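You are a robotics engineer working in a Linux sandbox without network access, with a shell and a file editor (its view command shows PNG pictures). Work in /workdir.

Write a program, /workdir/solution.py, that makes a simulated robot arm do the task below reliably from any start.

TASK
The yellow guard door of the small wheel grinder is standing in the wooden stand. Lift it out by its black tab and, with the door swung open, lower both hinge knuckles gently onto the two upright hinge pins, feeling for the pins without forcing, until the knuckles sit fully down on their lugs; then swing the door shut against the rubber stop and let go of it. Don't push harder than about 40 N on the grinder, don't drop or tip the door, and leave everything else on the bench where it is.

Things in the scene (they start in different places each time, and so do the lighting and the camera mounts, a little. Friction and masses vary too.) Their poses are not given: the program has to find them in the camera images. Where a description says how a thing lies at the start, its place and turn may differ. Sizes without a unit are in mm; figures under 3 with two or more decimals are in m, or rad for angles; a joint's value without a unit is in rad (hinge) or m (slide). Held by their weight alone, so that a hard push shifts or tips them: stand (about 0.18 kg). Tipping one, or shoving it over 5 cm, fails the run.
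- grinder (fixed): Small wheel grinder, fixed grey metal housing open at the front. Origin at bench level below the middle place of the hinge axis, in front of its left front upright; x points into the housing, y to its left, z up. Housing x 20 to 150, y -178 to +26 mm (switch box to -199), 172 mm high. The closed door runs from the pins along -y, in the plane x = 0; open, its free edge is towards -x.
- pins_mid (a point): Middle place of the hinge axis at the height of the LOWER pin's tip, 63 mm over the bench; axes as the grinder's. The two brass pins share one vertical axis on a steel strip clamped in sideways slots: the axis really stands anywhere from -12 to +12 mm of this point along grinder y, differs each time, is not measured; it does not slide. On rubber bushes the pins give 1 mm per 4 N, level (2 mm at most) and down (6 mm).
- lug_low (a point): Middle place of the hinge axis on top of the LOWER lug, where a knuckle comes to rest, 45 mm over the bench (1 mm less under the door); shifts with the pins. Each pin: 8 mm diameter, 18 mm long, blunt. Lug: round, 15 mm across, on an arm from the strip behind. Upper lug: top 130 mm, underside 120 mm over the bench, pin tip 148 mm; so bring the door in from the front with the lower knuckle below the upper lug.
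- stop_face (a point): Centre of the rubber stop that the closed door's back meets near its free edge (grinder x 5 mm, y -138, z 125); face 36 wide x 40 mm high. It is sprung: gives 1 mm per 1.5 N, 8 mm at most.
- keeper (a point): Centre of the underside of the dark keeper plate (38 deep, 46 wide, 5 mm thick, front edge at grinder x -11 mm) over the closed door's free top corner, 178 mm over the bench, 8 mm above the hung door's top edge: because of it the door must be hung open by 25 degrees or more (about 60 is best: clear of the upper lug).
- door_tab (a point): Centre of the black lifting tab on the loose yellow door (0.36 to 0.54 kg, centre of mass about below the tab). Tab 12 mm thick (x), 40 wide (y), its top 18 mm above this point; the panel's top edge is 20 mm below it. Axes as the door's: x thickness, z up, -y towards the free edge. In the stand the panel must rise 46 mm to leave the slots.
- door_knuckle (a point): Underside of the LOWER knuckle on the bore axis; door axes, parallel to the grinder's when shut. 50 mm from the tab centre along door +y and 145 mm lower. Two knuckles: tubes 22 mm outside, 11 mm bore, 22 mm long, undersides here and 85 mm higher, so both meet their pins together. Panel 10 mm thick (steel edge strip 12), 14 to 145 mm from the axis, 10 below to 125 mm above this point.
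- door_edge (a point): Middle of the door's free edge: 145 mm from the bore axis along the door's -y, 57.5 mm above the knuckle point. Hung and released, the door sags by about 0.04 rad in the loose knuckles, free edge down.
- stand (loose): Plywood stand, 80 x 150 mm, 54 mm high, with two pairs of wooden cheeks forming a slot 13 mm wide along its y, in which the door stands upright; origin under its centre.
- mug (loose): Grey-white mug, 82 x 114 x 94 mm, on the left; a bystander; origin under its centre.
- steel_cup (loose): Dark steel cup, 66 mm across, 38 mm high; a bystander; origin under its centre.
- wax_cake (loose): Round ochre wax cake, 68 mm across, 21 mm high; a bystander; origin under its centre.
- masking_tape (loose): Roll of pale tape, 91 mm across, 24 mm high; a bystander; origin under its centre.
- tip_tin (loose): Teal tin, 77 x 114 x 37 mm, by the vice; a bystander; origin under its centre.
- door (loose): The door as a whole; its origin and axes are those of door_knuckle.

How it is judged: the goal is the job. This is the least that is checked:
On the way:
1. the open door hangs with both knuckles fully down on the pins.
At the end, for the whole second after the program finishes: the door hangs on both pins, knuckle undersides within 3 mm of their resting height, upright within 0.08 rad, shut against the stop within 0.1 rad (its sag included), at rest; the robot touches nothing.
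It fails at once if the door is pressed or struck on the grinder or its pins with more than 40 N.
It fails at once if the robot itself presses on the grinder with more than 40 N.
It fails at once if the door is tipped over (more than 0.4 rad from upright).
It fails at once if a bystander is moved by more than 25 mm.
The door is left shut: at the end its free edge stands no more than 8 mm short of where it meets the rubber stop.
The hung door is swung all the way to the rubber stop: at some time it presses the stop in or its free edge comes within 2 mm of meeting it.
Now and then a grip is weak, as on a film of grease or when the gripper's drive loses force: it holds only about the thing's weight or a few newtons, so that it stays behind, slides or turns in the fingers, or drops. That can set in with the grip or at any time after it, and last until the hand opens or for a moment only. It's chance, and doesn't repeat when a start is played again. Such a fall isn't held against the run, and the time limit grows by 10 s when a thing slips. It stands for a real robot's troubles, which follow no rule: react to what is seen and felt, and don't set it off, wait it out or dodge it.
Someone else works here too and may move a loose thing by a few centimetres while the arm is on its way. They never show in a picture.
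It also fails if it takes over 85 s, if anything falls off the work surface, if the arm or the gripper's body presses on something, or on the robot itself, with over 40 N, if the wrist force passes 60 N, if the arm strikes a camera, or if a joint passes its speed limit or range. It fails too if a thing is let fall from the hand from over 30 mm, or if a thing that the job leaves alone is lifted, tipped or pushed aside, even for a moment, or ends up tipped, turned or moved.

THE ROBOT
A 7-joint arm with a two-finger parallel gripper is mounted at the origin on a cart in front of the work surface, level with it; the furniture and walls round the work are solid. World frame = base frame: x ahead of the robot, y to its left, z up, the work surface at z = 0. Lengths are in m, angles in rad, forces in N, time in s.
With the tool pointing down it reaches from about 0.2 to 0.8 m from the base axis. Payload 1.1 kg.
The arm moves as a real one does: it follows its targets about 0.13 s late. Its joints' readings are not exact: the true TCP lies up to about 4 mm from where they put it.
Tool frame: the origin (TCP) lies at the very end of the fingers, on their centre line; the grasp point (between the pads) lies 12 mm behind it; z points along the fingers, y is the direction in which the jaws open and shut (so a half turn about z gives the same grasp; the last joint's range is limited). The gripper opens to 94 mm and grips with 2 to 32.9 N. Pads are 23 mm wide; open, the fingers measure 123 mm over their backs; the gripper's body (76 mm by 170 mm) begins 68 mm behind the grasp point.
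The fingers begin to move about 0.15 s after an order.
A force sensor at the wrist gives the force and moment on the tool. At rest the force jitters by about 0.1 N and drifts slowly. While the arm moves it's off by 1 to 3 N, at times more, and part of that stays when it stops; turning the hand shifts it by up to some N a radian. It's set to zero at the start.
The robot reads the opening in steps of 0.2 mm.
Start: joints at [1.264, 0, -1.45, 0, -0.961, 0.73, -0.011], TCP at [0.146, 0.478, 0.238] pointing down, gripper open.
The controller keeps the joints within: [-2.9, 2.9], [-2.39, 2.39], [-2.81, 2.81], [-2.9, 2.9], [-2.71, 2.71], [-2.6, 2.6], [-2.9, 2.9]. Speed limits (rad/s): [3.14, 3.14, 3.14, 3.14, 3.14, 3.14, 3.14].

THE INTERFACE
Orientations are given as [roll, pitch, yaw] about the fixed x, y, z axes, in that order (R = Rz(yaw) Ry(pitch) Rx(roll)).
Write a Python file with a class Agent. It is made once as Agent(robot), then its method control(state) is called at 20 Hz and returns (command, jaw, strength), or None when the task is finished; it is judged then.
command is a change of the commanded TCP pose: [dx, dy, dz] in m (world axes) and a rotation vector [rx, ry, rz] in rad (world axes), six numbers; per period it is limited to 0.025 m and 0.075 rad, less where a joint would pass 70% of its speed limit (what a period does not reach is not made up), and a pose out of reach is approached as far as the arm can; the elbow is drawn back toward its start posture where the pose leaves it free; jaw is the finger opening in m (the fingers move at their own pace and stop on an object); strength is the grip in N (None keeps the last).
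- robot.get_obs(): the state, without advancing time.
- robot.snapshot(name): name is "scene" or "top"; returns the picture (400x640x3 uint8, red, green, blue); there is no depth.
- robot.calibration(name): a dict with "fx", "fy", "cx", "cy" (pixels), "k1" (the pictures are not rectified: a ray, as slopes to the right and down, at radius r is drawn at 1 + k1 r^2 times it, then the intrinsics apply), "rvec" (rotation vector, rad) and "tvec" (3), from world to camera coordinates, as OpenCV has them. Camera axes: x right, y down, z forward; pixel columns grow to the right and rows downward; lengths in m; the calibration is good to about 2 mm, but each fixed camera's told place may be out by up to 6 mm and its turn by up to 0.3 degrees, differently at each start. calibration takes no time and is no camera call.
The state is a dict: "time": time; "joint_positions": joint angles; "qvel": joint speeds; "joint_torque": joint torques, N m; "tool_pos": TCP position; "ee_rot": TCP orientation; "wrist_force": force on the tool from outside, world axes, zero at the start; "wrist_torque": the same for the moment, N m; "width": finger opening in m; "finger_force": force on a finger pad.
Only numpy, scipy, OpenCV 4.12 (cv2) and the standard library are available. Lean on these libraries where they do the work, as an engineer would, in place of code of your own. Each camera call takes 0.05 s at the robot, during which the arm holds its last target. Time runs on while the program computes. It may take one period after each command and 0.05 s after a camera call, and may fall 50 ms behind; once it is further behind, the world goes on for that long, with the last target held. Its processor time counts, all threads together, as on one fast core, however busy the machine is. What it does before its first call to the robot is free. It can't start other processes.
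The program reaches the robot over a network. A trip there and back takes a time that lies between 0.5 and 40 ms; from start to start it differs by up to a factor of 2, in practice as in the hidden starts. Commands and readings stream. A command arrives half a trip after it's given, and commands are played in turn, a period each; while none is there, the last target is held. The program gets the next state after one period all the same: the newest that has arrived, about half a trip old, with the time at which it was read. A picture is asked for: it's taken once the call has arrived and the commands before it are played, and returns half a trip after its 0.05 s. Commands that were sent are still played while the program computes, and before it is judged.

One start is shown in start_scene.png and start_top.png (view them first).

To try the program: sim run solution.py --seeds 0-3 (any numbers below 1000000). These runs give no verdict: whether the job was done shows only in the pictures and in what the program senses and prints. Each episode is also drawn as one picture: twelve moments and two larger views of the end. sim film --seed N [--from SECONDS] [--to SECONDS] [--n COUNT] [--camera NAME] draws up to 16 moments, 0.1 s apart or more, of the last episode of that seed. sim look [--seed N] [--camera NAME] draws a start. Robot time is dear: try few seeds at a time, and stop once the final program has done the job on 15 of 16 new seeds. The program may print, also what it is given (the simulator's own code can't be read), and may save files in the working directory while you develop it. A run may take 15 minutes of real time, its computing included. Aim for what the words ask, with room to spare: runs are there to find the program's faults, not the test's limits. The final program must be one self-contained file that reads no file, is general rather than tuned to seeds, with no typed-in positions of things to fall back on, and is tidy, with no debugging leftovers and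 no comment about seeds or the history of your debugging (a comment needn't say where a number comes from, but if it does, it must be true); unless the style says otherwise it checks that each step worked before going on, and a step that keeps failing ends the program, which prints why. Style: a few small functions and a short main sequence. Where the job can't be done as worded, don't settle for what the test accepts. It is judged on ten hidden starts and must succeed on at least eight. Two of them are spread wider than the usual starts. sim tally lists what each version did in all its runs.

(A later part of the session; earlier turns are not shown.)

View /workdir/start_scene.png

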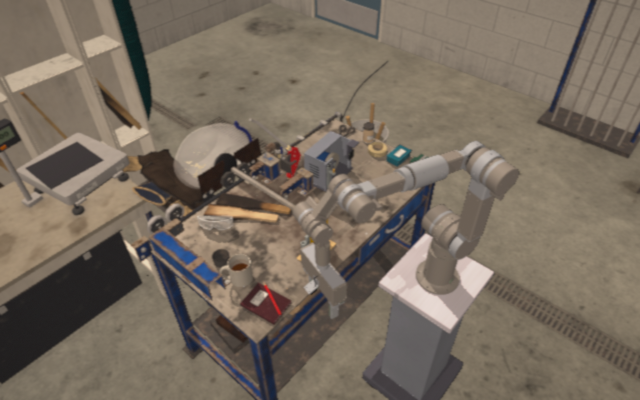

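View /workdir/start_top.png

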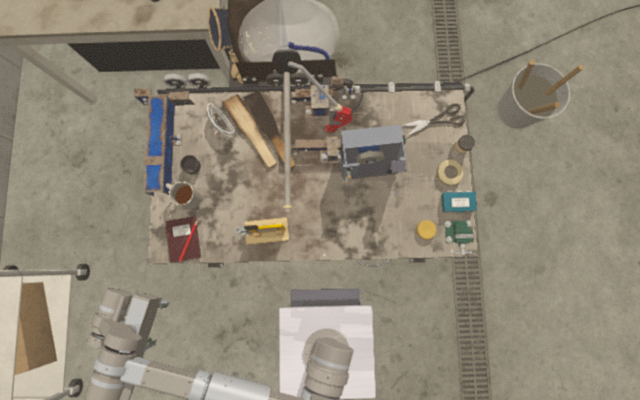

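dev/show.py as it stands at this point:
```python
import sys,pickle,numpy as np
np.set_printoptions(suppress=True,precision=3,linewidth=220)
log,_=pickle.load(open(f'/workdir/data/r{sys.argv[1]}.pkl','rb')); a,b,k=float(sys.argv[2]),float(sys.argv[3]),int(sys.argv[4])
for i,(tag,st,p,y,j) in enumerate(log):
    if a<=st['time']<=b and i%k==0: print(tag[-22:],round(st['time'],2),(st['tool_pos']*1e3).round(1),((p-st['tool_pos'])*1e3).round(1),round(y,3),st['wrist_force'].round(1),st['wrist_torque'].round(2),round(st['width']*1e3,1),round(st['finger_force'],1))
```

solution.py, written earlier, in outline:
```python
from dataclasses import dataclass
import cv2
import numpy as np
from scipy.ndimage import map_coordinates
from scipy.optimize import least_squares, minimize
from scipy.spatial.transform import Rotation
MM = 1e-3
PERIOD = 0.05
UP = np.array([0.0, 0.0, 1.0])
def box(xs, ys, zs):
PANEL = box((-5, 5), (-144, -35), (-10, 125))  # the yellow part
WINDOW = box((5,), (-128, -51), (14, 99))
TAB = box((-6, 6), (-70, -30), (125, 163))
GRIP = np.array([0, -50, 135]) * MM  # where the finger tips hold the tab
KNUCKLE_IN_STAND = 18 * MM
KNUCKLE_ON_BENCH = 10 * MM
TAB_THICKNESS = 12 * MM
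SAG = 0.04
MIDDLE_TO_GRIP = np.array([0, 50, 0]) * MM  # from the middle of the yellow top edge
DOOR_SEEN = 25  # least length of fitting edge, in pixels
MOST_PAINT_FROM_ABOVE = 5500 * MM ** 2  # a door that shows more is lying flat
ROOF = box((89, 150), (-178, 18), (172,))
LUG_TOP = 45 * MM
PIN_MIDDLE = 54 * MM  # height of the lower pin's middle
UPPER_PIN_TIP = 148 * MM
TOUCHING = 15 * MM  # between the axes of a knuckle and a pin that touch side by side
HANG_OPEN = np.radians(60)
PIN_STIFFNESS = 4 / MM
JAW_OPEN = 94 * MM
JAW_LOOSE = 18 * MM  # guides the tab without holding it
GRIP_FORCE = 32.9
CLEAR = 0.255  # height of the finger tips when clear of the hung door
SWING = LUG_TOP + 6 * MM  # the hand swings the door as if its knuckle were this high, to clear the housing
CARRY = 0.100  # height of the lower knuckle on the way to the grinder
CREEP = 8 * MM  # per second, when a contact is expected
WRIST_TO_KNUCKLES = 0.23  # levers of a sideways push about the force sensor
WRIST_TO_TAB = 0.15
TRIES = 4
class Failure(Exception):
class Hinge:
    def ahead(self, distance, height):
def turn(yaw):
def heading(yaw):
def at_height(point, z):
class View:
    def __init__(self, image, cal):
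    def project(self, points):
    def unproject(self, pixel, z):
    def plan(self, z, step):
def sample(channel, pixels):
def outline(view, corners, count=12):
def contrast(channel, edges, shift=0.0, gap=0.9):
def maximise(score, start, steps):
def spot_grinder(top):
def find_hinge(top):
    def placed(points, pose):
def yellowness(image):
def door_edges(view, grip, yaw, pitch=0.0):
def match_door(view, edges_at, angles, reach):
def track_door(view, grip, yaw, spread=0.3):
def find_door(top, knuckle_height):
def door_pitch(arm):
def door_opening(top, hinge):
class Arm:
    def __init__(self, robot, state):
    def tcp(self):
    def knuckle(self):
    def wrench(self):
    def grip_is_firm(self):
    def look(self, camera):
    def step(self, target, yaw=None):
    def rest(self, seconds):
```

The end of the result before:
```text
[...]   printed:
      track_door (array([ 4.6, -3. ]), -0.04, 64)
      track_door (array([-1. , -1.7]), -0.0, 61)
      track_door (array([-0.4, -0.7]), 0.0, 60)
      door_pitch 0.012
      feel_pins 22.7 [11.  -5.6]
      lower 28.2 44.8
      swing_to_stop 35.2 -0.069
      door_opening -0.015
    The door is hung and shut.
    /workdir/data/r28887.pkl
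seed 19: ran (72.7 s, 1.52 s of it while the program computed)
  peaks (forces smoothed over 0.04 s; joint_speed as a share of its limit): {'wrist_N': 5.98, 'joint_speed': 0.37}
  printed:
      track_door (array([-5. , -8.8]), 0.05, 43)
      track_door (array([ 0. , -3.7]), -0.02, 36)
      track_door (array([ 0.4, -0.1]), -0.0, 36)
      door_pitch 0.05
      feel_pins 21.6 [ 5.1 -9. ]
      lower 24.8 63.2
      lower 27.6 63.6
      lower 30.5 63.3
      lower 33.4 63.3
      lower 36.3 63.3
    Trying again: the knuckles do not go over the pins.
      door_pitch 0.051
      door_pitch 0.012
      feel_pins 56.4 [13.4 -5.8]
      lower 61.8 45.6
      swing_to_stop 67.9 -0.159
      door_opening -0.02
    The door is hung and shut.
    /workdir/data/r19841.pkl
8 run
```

```bash
cd /workdir; python3 dev/show.py 23511 5.8 9.5 1; echo; python3 dev/show.py 19841 5.5 12 2
```

```text
take_door/close_on_tab 5.82 [525.1 330.7 153.9] [-0.4 -0.7 -0.9] 0.004 [-0.3 -0.1  0.2] [ 0.01 -0.01  0.01] 38.6 0.0
take_door/close_on_tab 5.87 [525.1 330.7 154. ] [-0.4 -0.7 -1. ] 0.004 [-0.2 -0.3  0.2] [ 0.01 -0.   -0.  ] 37.1 0.0
take_door/close_on_tab 5.92 [525.1 330.7 154. ] [-0.4 -0.7 -1. ] 0.004 [-0.2 -0.3  0.3] [ 0.   -0.01  0.01] 35.9 0.0
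take_door/close_on_tab 5.97 [525.1 330.7 153.9] [-0.4 -0.7 -0.9] 0.004 [-0.2 -0.2  0.3] [ 0.01 -0.    0.  ] 34.7 0.0
take_door/close_on_tab 6.02 [525.1 330.7 153.9] [-0.4 -0.7 -0.9] 0.004 [-0.2 -0.2  0.3] [ 0.01 -0.01  0.01] 33.5 0.0
take_door/close_on_tab 6.07 [525.1 330.7 153.9] [-0.4 -0.7 -0.9] 0.004 [-0.5 -0.   0.3] [0.02 0.01 0.01] 32.5 0.0
take_door/close_on_tab 6.12 [525.3 330.4 153.9] [-0.6 -0.4 -0.9] 0.004 [-0.4 -0.1  0.3] [0.01 0.   0.01] 31.2 0.0
take_door/close_on_tab 6.17 [525.4 330.1 153.9] [-0.7 -0.1 -0.9] 0.004 [-0.4 -0.1  0.2] [-0.   -0.01  0.01] 30.0 0.0
take_door/close_on_tab 6.22 [525.5 330.  154. ] [-0.8 -0.  -1. ] 0.004 [-0.2 -0.1  0.3] [-0. -0.  0.] 28.8 0.0
take_door/close_on_tab 6.27 [525.6 330.  153.9] [-0.9  0.  -0.9] 0.004 [-0.4 -0.1  0.4] [0. 0. 0.] 27.6 0.0
take_door/close_on_tab 6.32 [525.7 330.  153.9] [-1.  -0.  -0.9] 0.004 [-0.4  0.1  0.4] [-0.01 -0.   -0.  ] 26.3 0.0
take_door/close_on_tab 6.37 [525.7 330.  153.9] [-1.  -0.  -0.9] 0.004 [-0.2  0.2  0.3] [ 0.01  0.   -0.01] 25.1 0.0
take_door/close_on_tab 6.42 [525.7 330.  153.9] [-1.  -0.  -0.9] 0.004 [-0.2  0.1  0.5] [ 0.01 -0.01  0.  ] 23.9 0.0
take_door/close_on_tab 6.47 [525.7 330.  153.9] [-1.  -0.  -0.9] 0.004 [-0.2  0.1  0.3] [ 0.   -0.02 -0.01] 22.9 0.0
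take_door/close_on_tab 6.52 [525.7 330.  153.9] [-1.  -0.1 -0.9] 0.004 [-0.2 -0.1  0.2] [-0.   -0.03  0.  ] 21.6 0.1
take_door/close_on_tab 6.57 [525.7 330.  154. ] [-1. -0. -1.] 0.004 [0.1 0.2 0.4] [ 0.01 -0.04  0.  ] 20.4 0.1
take_door/close_on_tab 6.62 [525.5 329.9 153.9] [-0.8  0.1 -0.9] 0.004 [-0.1  0.3  0.4] [ 0.01 -0.02  0.  ] 19.2 0.1
take_door/close_on_tab 6.67 [525.4 329.8 153.8] [-0.7  0.2 -0.8] 0.004 [-0.2 -0.1  0.3] [ 0.01 -0.01  0.  ] 18.0 0.0
take_door/close_on_tab 6.72 [525.4 329.8 153.7] [-0.7  0.2 -0.7] 0.004 [-0.2  0.1  0.2] [ 0.01 -0.    0.  ] 16.7 0.0
door/close_on_tab/rest 6.77 [525.4 329.8 153.5] [-0.7  0.2 -0.5] 0.004 [ 0.5 -0.   1.1] [-0.01 -0.16  0.01] 15.5 0.4
door/close_on_tab/rest 6.82 [525.4 329.8 153.3] [-0.7  0.2 -0.3] 0.004 [0.4 0.  0.9] [-0.   -0.15  0.01] 14.3 0.4
door/close_on_tab/rest 6.87 [525.3 329.8 153.2] [-0.6  0.2 -0.2] 0.004 [0.4 0.2 0.8] [-0.01 -0.14  0.01] 13.3 0.4
door/close_on_tab/rest 6.92 [525.9 330.  153.3] [-1.2  0.  -0.3] 0.004 [ 2.7 -0.3  0.5] [-0.09 -0.71  0.05] 12.3 26.3
door/close_on_tab/rest 6.97 [525.8 330.1 153.3] [-1.1 -0.1 -0.3] 0.004 [1.6 0.2 1. ] [ 0.01 -0.44  0.05] 12.1 32.1
door/close_on_tab/rest 7.02 [525.8 330.1 153.3] [-1.1 -0.1 -0.3] 0.004 [1.3 0.4 1.1] [ 0.02 -0.43  0.05] 12.1 32.1
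door/close_on_tab/rest 7.07 [525.8 330.1 153.3] [-1.1 -0.1 -0.3] 0.004 [1.2 0.2 1.2] [ 0.02 -0.42  0.05] 12.1 32.1
door/close_on_tab/rest 7.12 [525.8 330.1 153.3] [-1.1 -0.1 -0.3] 0.004 [1.4 0.1 1.2] [ 0.02 -0.42  0.05] 12.1 32.1
door/close_on_tab/rest 7.17 [525.8 330.  153.3] [-1.   0.  -0.3] 0.004 [ 0.7 -1.   0.5] [-0.12 -0.33  0.05] 11.8 32.9
ng_door/take_door/move 7.22 [525.4 329.9 153.2] [-0.6  0.1  0.2] 0.004 [-0.3  1.5  2.1] [0.29 0.03 0.01] 11.8 32.9
ng_door/take_door/move 7.27 [525.3 329.8 153.2] [-0.6  0.2  1.5] 0.004 [-0.3  1.1  1.8] [0.2  0.02 0.02] 11.8 32.9
ng_door/take_door/move 7.32 [525.3 329.8 153.2] [-0.6  0.2  3.6] 0.004 [-0.2  1.2  1.6] [0.21 0.02 0.02] 11.8 32.9
ng_door/take_door/move 7.37 [525.2 329.8 153.2] [-0.5  0.2  6. ] 0.004 [0.  2.  1.1] [ 0.37 -0.11  0.01] 11.8 32.9
ng_door/take_door/move 7.42 [524.9 329.6 153.2] [-0.2  0.4  8.6] 0.004 [0.9 1.6 0.5] [ 0.29 -0.32  0.05] 11.8 32.9
ng_door/take_door/move 7.47 [524.5 329.3 153.2] [ 0.2  0.7 11. ] 0.004 [ 2.   1.2 -1.7] [ 0.24 -0.58  0.05] 11.8 32.9
ng_door/take_door/move 7.52 [523.2 328.4 153.6] [ 1.5  1.6 12.6] 0.004 [ 0.9  0.5 -3.1] [ 0.04 -0.32  0.02] 11.8 32.9
ng_door/take_door/move 7.57 [521.9 327.6 154.9] [ 2.8  2.3 12.7] 0.004 [-0.2 -0.1 -3.7] [-0.   -0.13  0.02] 11.8 32.9
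ng_door/take_door/move 7.62 [522.1 327.8 156.9] [ 2.6  2.2 11.1] 0.004 [-0.1 -0.1 -2.9] [-0.01 -0.06  0.02] 11.8 32.9
ng_door/take_door/rest 7.67 [522.4 328.  159.1] [2.3 2.  8.9] 0.004 [-0.1 -0.1 -2.6] [-0.02  0.12  0.  ] 11.8 32.9
ng_door/take_door/rest 7.72 [522.8 328.2 161. ] [1.9 1.8 7. ] 0.004 [-0.9 -0.4 -3.2] [-0.    0.14  0.01] 11.8 32.9
ng_door/take_door/rest 7.77 [523.3 328.6 162.6] [1.4 1.4 5.4] 0.004 [-0.6  0.2 -2.6] [-0.01  0.13 -0.  ] 11.8 32.9
ng_door/take_door/rest 7.82 [523.8 328.8 164.1] [0.9 1.1 3.9] 0.004 [-0.6  0.1 -2.9] [-0.02  0.12 -0.01] 11.8 32.9
ng_door/take_door/rest 7.87 [524.1 329.  165.3] [0.6 1.  2.7] 0.004 [-0.5  0.1 -3.1] [-0.02  0.13 -0.02] 11.8 32.9
ng_door/take_door/rest 7.92 [524.3 329.2 166.2] [0.4 0.8 1.8] 0.004 [-0.7  0.3 -2.8] [-0.03  0.15 -0.02] 11.8 32.9
ng_door/take_door/rest 7.97 [524.3 329.2 166.8] [0.4 0.8 1.2] 0.004 [-0.8  0.2 -2.5] [-0.02  0.23 -0.01] 11.8 32.9
ng_door/take_door/rest 8.02 [524.4 329.2 167.3] [0.3 0.8 0.7] 0.004 [-0.9 -0.2 -2.6] [-0.01  0.27  0.  ] 11.8 32.9
g_door/bring_door/move 8.07 [524.5 329.3 167.7] [0.2 0.7 1.2] 0.004 [-1.1 -0.2 -2.4] [-0.02  0.28 -0.  ] 11.8 32.9
g_door/bring_door/move 8.12 [524.5 329.3 167.9] [0.2 0.7 3.4] 0.004 [-1.2 -0.  -2.3] [-0.02  0.29  0.01] 11.8 32.9
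g_door/bring_door/move 8.17 [524.6 329.4 168.2] [0.1 0.6 7.1] 0.004 [-1.1 -0.3 -2.6] [-0.03  0.32 -0.01] 11.8 32.9
g_door/bring_door/move 8.22 [524.7 329.4 168.9] [ 0.   0.6 11.7] 0.004 [-1.  -0.1 -2.7] [-0.01  0.28 -0.01] 11.8 32.9
g_door/bring_door/move 8.27 [524.9 329.5 170.6] [-0.2  0.5 16.4] 0.004 [-0.5  0.1 -2.8] [-0.01  0.22 -0.01] 11.8 32.9
g_door/bring_door/move 8.32 [525.  329.6 173.6] [-0.3  0.4 20.4] 0.004 [-0.7 -0.  -3.1] [-0.    0.12 -0.  ] 11.8 32.9
g_door/bring_door/move 8.37 [525.2 329.7 178.2] [-0.4  0.3 23.3] 0.004 [-0.1 -0.2 -3.1] [-0.01  0.06 -0.  ] 11.3 32.9
_door/withdraw/set_jaw 8.42 [525.4 329.8 184.2] [-0.7  0.2 17.3] 0.004 [-0.4 -0.3 -1.7] [-0.    0.01 -0.  ] 5.9 0.0
_door/withdraw/set_jaw 8.47 [526.  330.2 191.6] [-1.3 -0.2  9.9] 0.004 [-0.6  0.6 -0.2] [ 0.    0.   -0.01] 2.0 0.0
_door/withdraw/set_jaw 8.52 [526.7 330.6 198.8] [-2.  -0.6  2.7] 0.004 [0.1 0.1 0.6] [-0.01  0.   -0.  ] 0.7 0.0
_door/withdraw/set_jaw 8.57 [527.3 331.  203.2] [-2.6 -1.  -1.7] 0.004 [ 0.2 -0.2  0.9] [ 0.02 -0.01  0.01] 0.5 0.0
_door/withdraw/set_jaw 8.62 [527.1 330.9 204.8] [-2.4 -0.9 -3.3] 0.004 [-0.1 -0.1  0.6] [-0.   -0.01  0.  ] 3.7 0.0
_door/withdraw/set_jaw 8.67 [526.5 330.5 204.7] [-1.8 -0.5 -3.2] 0.004 [-0.4  0.1 -0.2] [-0.01  0.   -0.01] 7.4 0.0
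_door/withdraw/set_jaw 8.72 [526.1 330.6 204.7] [-1.4 -0.6 -3.2] 0.004 [-0.1  0.7 -0.1] [-0.01  0.01 -0.01] 10.1 0.0
_door/withdraw/set_jaw 8.77 [525.9 330.8 204.7] [-1.2 -0.8 -3.2] 0.004 [-0.1  0.6  0.3] [-0.    0.   -0.01] 12.1 0.0
_door/withdraw/set_jaw 8.82 [525.6 331.1 204.7] [-0.9 -1.1 -3.2] 0.004 [-0.2  0.5  0.2] [-0.01  0.   -0.01] 14.0 0.0
_door/withdraw/set_jaw 8.87 [525.6 331.1 204.7] [-0.9 -1.1 -3.2] 0.004 [-0.   0.4 -0.2] [-0.02  0.   -0.01] 16.0 0.0
_door/withdraw/set_jaw 8.92 [525.5 331.2 204.7] [-0.8 -1.2 -3.2] 0.004 [-0.2  0.2  0.1] [-0.01 -0.   -0.01] 18.0 0.0
_door/withdraw/set_jaw 8.97 [525.5 331.2 204.7] [-0.8 -1.2 -3.2] 0.004 [ 0.1  0.2 -0.2] [-0.02 -0.01  0.  ] 19.9 0.0
_door/withdraw/set_jaw 9.02 [525.5 331.2 204.7] [-0.8 -1.2 -3.2] 0.004 [ 0.   0.2 -0.1] [-0.02 -0.   -0.01] 21.6 0.0
_door/withdraw/set_jaw 9.07 [525.5 331.1 204.7] [-0.8 -1.2 -3.2] 0.004 [ 0.1  0.1 -0. ] [-0.01 -0.   -0.01] 23.6 0.0
_door/withdraw/set_jaw 9.12 [525.5 331.1 204.7] [-0.8 -1.1 -3.2] 0.004 [ 0.   0.1 -0.1] [-0.01  0.   -0.01] 25.6 0.0
_door/withdraw/set_jaw 9.17 [525.4 331.1 204.7] [-0.7 -1.1 -3.2] 0.004 [-0.   0.1 -0.1] [-0.01  0.   -0.01] 27.3 0.0
_door/withdraw/set_jaw 9.22 [525.5 331.1 204.7] [-0.8 -1.1 -3.2] 0.004 [ 0.   0.2 -0.1] [-0.02  0.01 -0.01] 29.3 0.0
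_door/withdraw/set_jaw 9.27 [525.4 331.1 204.7] [-0.7 -1.2 -3.2] 0.004 [ 0.   0.2 -0.1] [-0.02  0.   -0.01] 31.2 0.0
ang_door/withdraw/move 9.32 [525.4 331.1 204.7] [-0.7 -1.1 -2.1] 0.004 [ 0.2  0.2 -0.1] [-0.01  0.   -0.01] 33.0 0.0
ang_door/withdraw/move 9.37 [525.4 331.1 204.7] [-0.7 -1.1  1. ] 0.004 [ 0.1  0.4 -0.1] [-0.01 -0.   -0.01] 34.9 0.0
ang_door/withdraw/move 9.42 [525.3 331.  204.7] [-0.6 -1.   6. ] 0.004 [-0.1  0.2  0. ] [-0.01 -0.01 -0.01] 36.9 0.0
ang_door/withdraw/move 9.47 [524.9 330.8 204.7] [-0.2 -0.8 12.4] 0.004 [-0.   0.4 -0.1] [-0.01 -0.01 -0.01] 38.9 0.0

take_door/close_on_tab 5.57 [464.1 355.6 153.9] [-0.3 -0.6 -0.9] -0.247 [ 0.   0.4 -0.3] [-0.01 -0.    0.  ] 38.6 0.0
take_door/close_on_tab 5.67 [464.1 355.6 153.9] [-0.4 -0.6 -0.9] -0.247 [ 0.1  0.3 -0.2] [-0.01 -0.   -0.  ] 35.9 0.0
take_door/close_on_tab 5.77 [464.1 355.6 153.9] [-0.4 -0.6 -0.9] -0.247 [ 0.1  0.3 -0.4] [-0. -0.  0.] 33.5 0.0
take_door/close_on_tab 5.87 [464.1 355.6 153.9] [-0.4 -0.6 -0.9] -0.247 [ 0.1  0.3 -0.2] [-0.  0. -0.] 31.2 0.0
take_door/close_on_tab 5.97 [464.1 355.6 154. ] [-0.4 -0.6 -1. ] -0.247 [-0.   0.3 -0.3] [-0.01 -0.    0.01] 28.8 0.0
take_door/close_on_tab 6.07 [464.2 355.6 153.9] [-0.4 -0.6 -0.9] -0.247 [-0.   0.3 -0.2] [-0.01  0.    0.01] 26.3 0.0
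take_door/close_on_tab 6.17 [464.2 355.6 153.9] [-0.4 -0.6 -0.9] -0.247 [ 0.1  0.2 -0.3] [-0.01 -0.    0.01] 23.9 0.0
take_door/close_on_tab 6.27 [464.2 355.7 154. ] [-0.4 -0.7 -1. ] -0.247 [ 0.1  0.5 -0.4] [-0.  0.  0.] 21.6 0.0
take_door/close_on_tab 6.37 [464.2 355.6 153.9] [-0.4 -0.7 -0.9] -0.247 [ 0.1  0.3 -0. ] [-0.01  0.01 -0.  ] 19.2 0.0
take_door/close_on_tab 6.47 [464.2 355.7 153.9] [-0.4 -0.7 -0.9] -0.247 [ 0.1  0.3 -0.2] [-0.01  0.01 -0.  ] 16.7 0.0
door/close_on_tab/rest 6.57 [464.2 355.7 153.9] [-0.5 -0.7 -0.9] -0.247 [ 0.1  0.4 -0.1] [-0.01 -0.01  0.  ] 14.3 0.0
door/close_on_tab/rest 6.67 [464.3 355.7 154. ] [-0.5 -0.7 -1. ] -0.247 [ 1.5 -0.3 -1. ] [-0.18 -0.42  0.02] 12.1 13.4
door/close_on_tab/rest 6.77 [464.4 355.8 153.9] [-0.7 -0.8 -0.9] -0.247 [ 0.4 -0.2  3.3] [-0.13 -0.05  0.03] 11.8 32.8
door/close_on_tab/rest 6.87 [464.4 355.8 153.9] [-0.7 -0.8 -0.9] -0.247 [ 0.2 -0.1  3.5] [-0.14 -0.05  0.03] 11.8 32.8
ng_door/take_door/move 6.97 [464.4 355.7 153.9] [-0.6 -0.8 -0.4] -0.247 [0.7 0.7 3.6] [ 0.01 -0.15  0.03] 11.8 32.8
ng_door/take_door/move 7.07 [464.4 355.8 153.9] [-0.6 -0.8  2.9] -0.247 [0.7 0.6 3.5] [ 0.01 -0.16  0.03] 11.8 32.8
ng_door/take_door/move 7.17 [464.3 355.8 153.9] [-0.5 -0.8  7.9] -0.247 [1.4 2.3 4. ] [ 0.31 -0.35  0.04] 11.8 32.8
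ng_door/take_door/move 7.27 [462.6 354.4 154. ] [ 1.2  0.6 12.3] -0.247 [ 1.8  0.4 -4.5] [ 0.23 -0.37  0.03] 11.8 32.8
ng_door/take_door/move 7.37 [459.5 352.2 155.9] [ 4.2  2.8 12.1] -0.247 [-0.8 -0.1 -5.1] [ 0.04  0.09 -0.  ] 11.8 32.8
ng_door/take_door/rest 7.47 [461.4 353.6 160.4] [2.3 1.4 7.6] -0.247 [ 0.4  0.  -3.9] [ 0.04 -0.08  0.  ] 11.8 32.8
ng_door/take_door/rest 7.57 [462.4 354.3 163.2] [1.4 0.7 4.8] -0.247 [-0.7  0.  -4.9] [ 0.1   0.15 -0.02] 11.8 32.8
ng_door/take_door/rest 7.67 [462.8 354.6 165.2] [1.  0.3 2.8] -0.247 [-0.4  0.1 -4.7] [ 0.06  0.12 -0.02] 11.8 32.8
ng_door/take_door/rest 7.77 [463.2 354.9 166.7] [0.6 0.1 1.3] -0.247 [-0.5 -0.  -4.9] [ 0.07  0.14 -0.03] 11.8 32.8
g_door/bring_door/move 7.87 [463.4 355.1 167.8] [ 0.3 -0.1  3.6] -0.247 [-0.6 -0.1 -4.7] [ 0.07  0.14 -0.02] 11.8 32.8
g_door/bring_door/move 7.97 [463.5 355.2 168.8] [ 0.2 -0.2 11.8] -0.247 [-0.3  0.1 -5.3] [ 0.08  0.09 -0.02] 11.8 32.8
g_door/bring_door/move 8.07 [463.4 355.  173.5] [ 0.4 -0.1 20.6] -0.247 [-0.3  0.2 -4.9] [ 0.04 -0.01  0.01] 11.8 32.8
g_door/bring_door/move 8.17 [463.5 355.1 183.8] [ 0.3 -0.2 25.1] -0.247 [-0.   0.  -5.1] [ 0.06  0.06 -0.02] 11.8 32.8
g_door/bring_door/move 8.27 [463.7 355.3 197.9] [ 0.1 -0.3 24.4] -0.247 [-0.8  0.2 -4.8] [ 0.06  0.17 -0.02] 11.8 32.8
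g_door/bring_door/move 8.37 [464.4 355.8 213.1] [-0.6 -0.8 18.6] -0.247 [ 0.  -0.  -4.3] [ 0.05 -0.02 -0.01] 11.8 32.8
g_door/bring_door/move 8.47 [464.5 355.9 225.9] [-0.8 -0.9  9.1] -0.247 [ 0.2  0.1 -3.8] [ 0.03 -0.   -0.  ] 11.8 32.8
g_door/bring_door/move 8.57 [464.6 355.9 233.8] [-1.1 -3.2  1.2] -0.252 [ 0.4  0.4 -3.6] [ 0.03 -0.    0.01] 11.8 32.8
g_door/bring_door/move 8.67 [464.1 355.6 236. ] [-1.4 -9.6 -1. ] -0.268 [-0.2  0.9 -4.8] [0.09 0.02 0.  ] 11.8 32.8
g_door/bring_door/move 8.77 [464.5 353.  238.5] [ -3.  -18.1  -3.5] -0.295 [ 0.7  0.7 -3.9] [ 0.11 -0.08  0.  ] 11.8 32.8
g_door/bring_door/move 8.87 [464.  345.6 239.5] [ -4.2 -25.9  -4.5] -0.331 [-0.   0.8 -4.5] [ 0.14 -0.04  0.01] 11.8 32.8
g_door/bring_door/move 8.97 [461.9 333.  238. ] [ -4.2 -32.2  -3. ] -0.376 [-0.7  0.4 -4.9] [0.09 0.   0.01] 11.8 32.8
g_door/bring_door/move 9.07 [459.7 316.7 237. ] [ -4.4 -38.   -2. ] -0.43 [-0.3  0.4 -5.1] [ 0.09 -0.01 -0.  ] 11.8 32.8
g_door/bring_door/move 9.17 [457.5 297.3 237.1] [ -5.  -43.7  -2.1] -0.49 [-0.4  1.5 -4.5] [ 0.09 -0.02  0.01] 11.8 32.8
g_door/bring_door/move 9.27 [455.  274.8 237.3] [ -5.6 -48.5  -2.3] -0.555 [-1.2  0.1 -4.6] [ 0.08 -0.02 -0.  ] 11.8 32.8
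g_door/bring_door/move 9.37 [452.  249.4 237.4] [ -5.8 -52.1  -2.4] -0.625 [ 0.5  0.9 -4.8] [0.06 0.07 0.01] 11.8 32.9
g_door/bring_door/move 9.47 [449.2 222.2 237.6] [ -6.4 -54.9  -2.6] -0.697 [ 0.5  1.1 -4.8] [ 0.15  0.03 -0.  ] 11.8 32.9
g_door/bring_door/move 9.57 [445.8 193.1 237.6] [ -6.3 -56.1  -2.6] -0.769 [ 0.4  0.4 -4.8] [-0.01 -0.03  0.01] 11.8 32.9
g_door/bring_door/move 9.67 [442.4 163.3 237.7] [ -6.3 -56.2  -2.7] -0.841 [ 0.6  1.  -4.4] [ 0.02 -0.01 -0.  ] 11.8 32.9
g_door/bring_door/move 9.77 [439.1 133.2 237.7] [ -6.2 -55.1  -2.7] -0.911 [ 0.   0.4 -3.8] [ 0.   -0.    0.01] 11.8 32.9
g_door/bring_door/move 9.87 [435.7 103.5 237.8] [ -5.9 -52.7  -2.8] -0.976 [-0.2  0.7 -3.5] [-0.01 -0.01  0.01] 11.8 32.9
g_door/bring_door/move 9.97 [432.5  74.9 237.8] [ -5.5 -49.1  -2.8] -1.036 [ 0.2  0.7 -5. ] [-0.02 -0.01 -0.  ] 11.8 32.9
g_door/bring_door/move 10.07 [429.5  47.9 237.7] [ -5.  -44.4  -2.7] -1.09 [-0.2  0.2 -5. ] [-0.03 -0.01  0.  ] 11.8 32.9
g_door/bring_door/move 10.17 [426.7  23.4 237.7] [ -4.3 -38.7  -2.7] -1.135 [-0.8 -0.5 -4.3] [-0.04 -0.    0.  ] 11.8 32.9
g_door/bring_door/move 10.27 [424.3   1.6 237.6] [ -3.6 -32.2  -2.6] -1.171 [-1.  -0.7 -5.2] [-0.05 -0.01 -0.  ] 11.8 32.9
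g_door/bring_door/move 10.37 [422.2 -16.8 237.6] [ -2.7 -24.8  -2.6] -1.198 [-0.1 -0.3 -4.1] [-0.05 -0.01  0.  ] 11.8 32.9
g_door/bring_door/move 10.47 [420.5 -31.4 237.5] [ -1.8 -16.9  -2.5] -1.214 [ 0.1 -0.4 -4.4] [-0.06  0.    0.  ] 11.8 32.9
g_door/bring_door/move 10.57 [419.4 -42.  237.3] [-1.  -8.6 -2.3] -1.22 [-0.1 -0.1 -4.5] [-0.07 -0.01 -0.  ] 11.8 32.9
/bring_door/place/move 10.67 [418.7 -48.1 237.1] [ 1.2 -2.7 -4.4] -1.22 [-0.4 -0.2 -4.5] [-0.08 -0.01  0.  ] 11.8 32.9
/bring_door/place/move 10.77 [418.6 -50.1 236.9] [  5.4  -1.4 -10.5] -1.22 [-0.   0.2 -4.8] [-0.02 -0.    0.01] 11.8 32.9
/bring_door/place/move 10.87 [419.4 -50.4 235.1] [ 10.6  -2.2 -18. ] -1.22 [-0.4  0.7 -4. ] [0.03 0.13 0.  ] 11.8 32.9
/bring_door/place/move 10.97 [424.6 -51.1 228.1] [ 12.   -2.6 -21.2] -1.22 [-0.4 -0.7 -3.9] [ 0.   -0.01 -0.  ] 11.8 32.9
/bring_door/place/move 11.07 [431.  -52.  217.4] [ 11.4  -2.8 -19.8] -1.22 [-0.2 -0.  -4. ] [ 0.   -0.01 -0.  ] 11.8 32.9
/bring_door/place/move 11.17 [437.3 -53.2 206.2] [  9.3  -2.3 -14.9] -1.22 [-0.2 -0.5 -4.5] [-0.02 -0.02 -0.01] 11.8 32.9
/bring_door/place/move 11.27 [442.8 -54.4 197. ] [ 5.3 -1.4 -8. ] -1.22 [ 0.3  0.2 -4.3] [-0.01 -0.05  0.  ] 11.8 32.9
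persist/hang_door/rest 11.37 [446.3 -55.1 191.2] [ 1.8 -0.6 -2.2] -1.22 [ 0.4  0.4 -5.2] [ 0.   -0.07  0.01] 11.8 32.9
persist/hang_door/rest 11.47 [447.6 -55.3 189.6] [ 0.5 -0.4 -0.6] -1.22 [ 0.4  0.3 -4.7] [-0.   -0.04  0.01] 11.8 32.9
_pins/touch/place/move 11.63 [448.  -55.4 189.7] [ 2.1 -0.7 -0.7] -1.22 [ 0.1  0.3 -4.3] [ 0.01 -0.02  0.01] 11.8 32.9
_pins/touch/place/move 11.73 [448.3 -55.4 189.5] [ 6.4 -1.5 -0.5] -1.22 [ 0.   0.3 -4.1] [ 0.01 -0.01  0.  ] 11.8 32.9
_pins/touch/place/move 11.83 [449.3 -55.6 186.9] [ 9.  -2.   2.1] -1.22 [-0.2 -0.2 -4.8] [0.03 0.09 0.  ] 11.8 32.9
_/feel_pins/touch/rest 11.93 [453.2 -56.1 186.3] [ 5.7 -1.6  2.7] -1.22 [-0.4 -0.1 -4.5] [0.01 0.01 0.01] 11.8 32.9
```

```bash
cd /workdir; cat > dev/t6.py <<'E'
import sys,glob; sys.path.insert(0,'.')
from solution import *
import pickle
np.set_printoptions(suppress=True,precision=3,linewidth=200)
R=[]
for f in glob.glob('data/r*.pkl'):
    log,P=pickle.load(open(f,'rb'))
    st,c,im,cal=[p for p in P if p[1]=='scene'][0]
    v=View(im,cal); yaw=st['ee_rot'][2]+np.pi/2; g=st['tool_pos']
    a,sh,s=match_door(v,lambda a:door_edges(v,g,yaw,a),np.arange(-.3,.31,.1),9)
    J=np.array([v.project(g+d*MM)-v.project(g) for d in (turn(yaw)[:,1],UP)]).T
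    d=np.linalg.solve(J,sh); R.append([a,*d,s]); print(f,np.array(R[-1]))
print(np.mean(R,0),np.median(R,0),np.std(R,0))
E
python3 dev/t6.py
```

```text
data/r28113.pkl [  0.009  -6.71    1.049 117.36 ]
data/r10093.pkl [ 0.016 -8.352  4.051 63.899]
data/r2723.pkl [  0.006  -0.934  -3.521 115.534]
data/r11443.pkl [  0.008   5.231 -10.893 104.898]
data/r28887.pkl [  0.012  -9.816  -4.344 109.629]
data/r8305.pkl [ 0.02  -7.83  -9.845 75.312]
data/r21448.pkl [  0.016 -12.326  -7.44  117.983]
data/r25428.pkl [  0.007   1.484 -19.658 141.213]
data/r2036.pkl [  0.003  -9.473  -3.105 135.303]
data/r23511.pkl [  0.017   1.897   1.099 116.5  ]
data/r13664.pkl [  0.002  -4.212  -5.737 124.858]
data/r16602.pkl [ 0.012 -4.274 -0.824 79.596]
data/r16133.pkl [  0.005   3.408   2.429 114.093]
data/r19841.pkl [  0.05  -10.288  -8.94  120.604]
data/r11969.pkl [ 0.014 -4.272 -8.432 79.781]
data/r19843.pkl [  0.003  -9.299 -11.23  102.41 ]
data/r15862.pkl [  0.001   5.989   5.229 115.48 ]
data/r12559.pkl [ 0.017  5.592  3.475 97.396]
data/r20740.pkl [  0.017  -4.133  -8.221 113.259]
data/r12475.pkl [ -0.011   5.749   9.531 113.276]
[  0.011  -3.128  -3.766 107.919] [  0.011  -4.242  -3.932 113.685] [ 0.012  6.033  6.884 19.402]
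```

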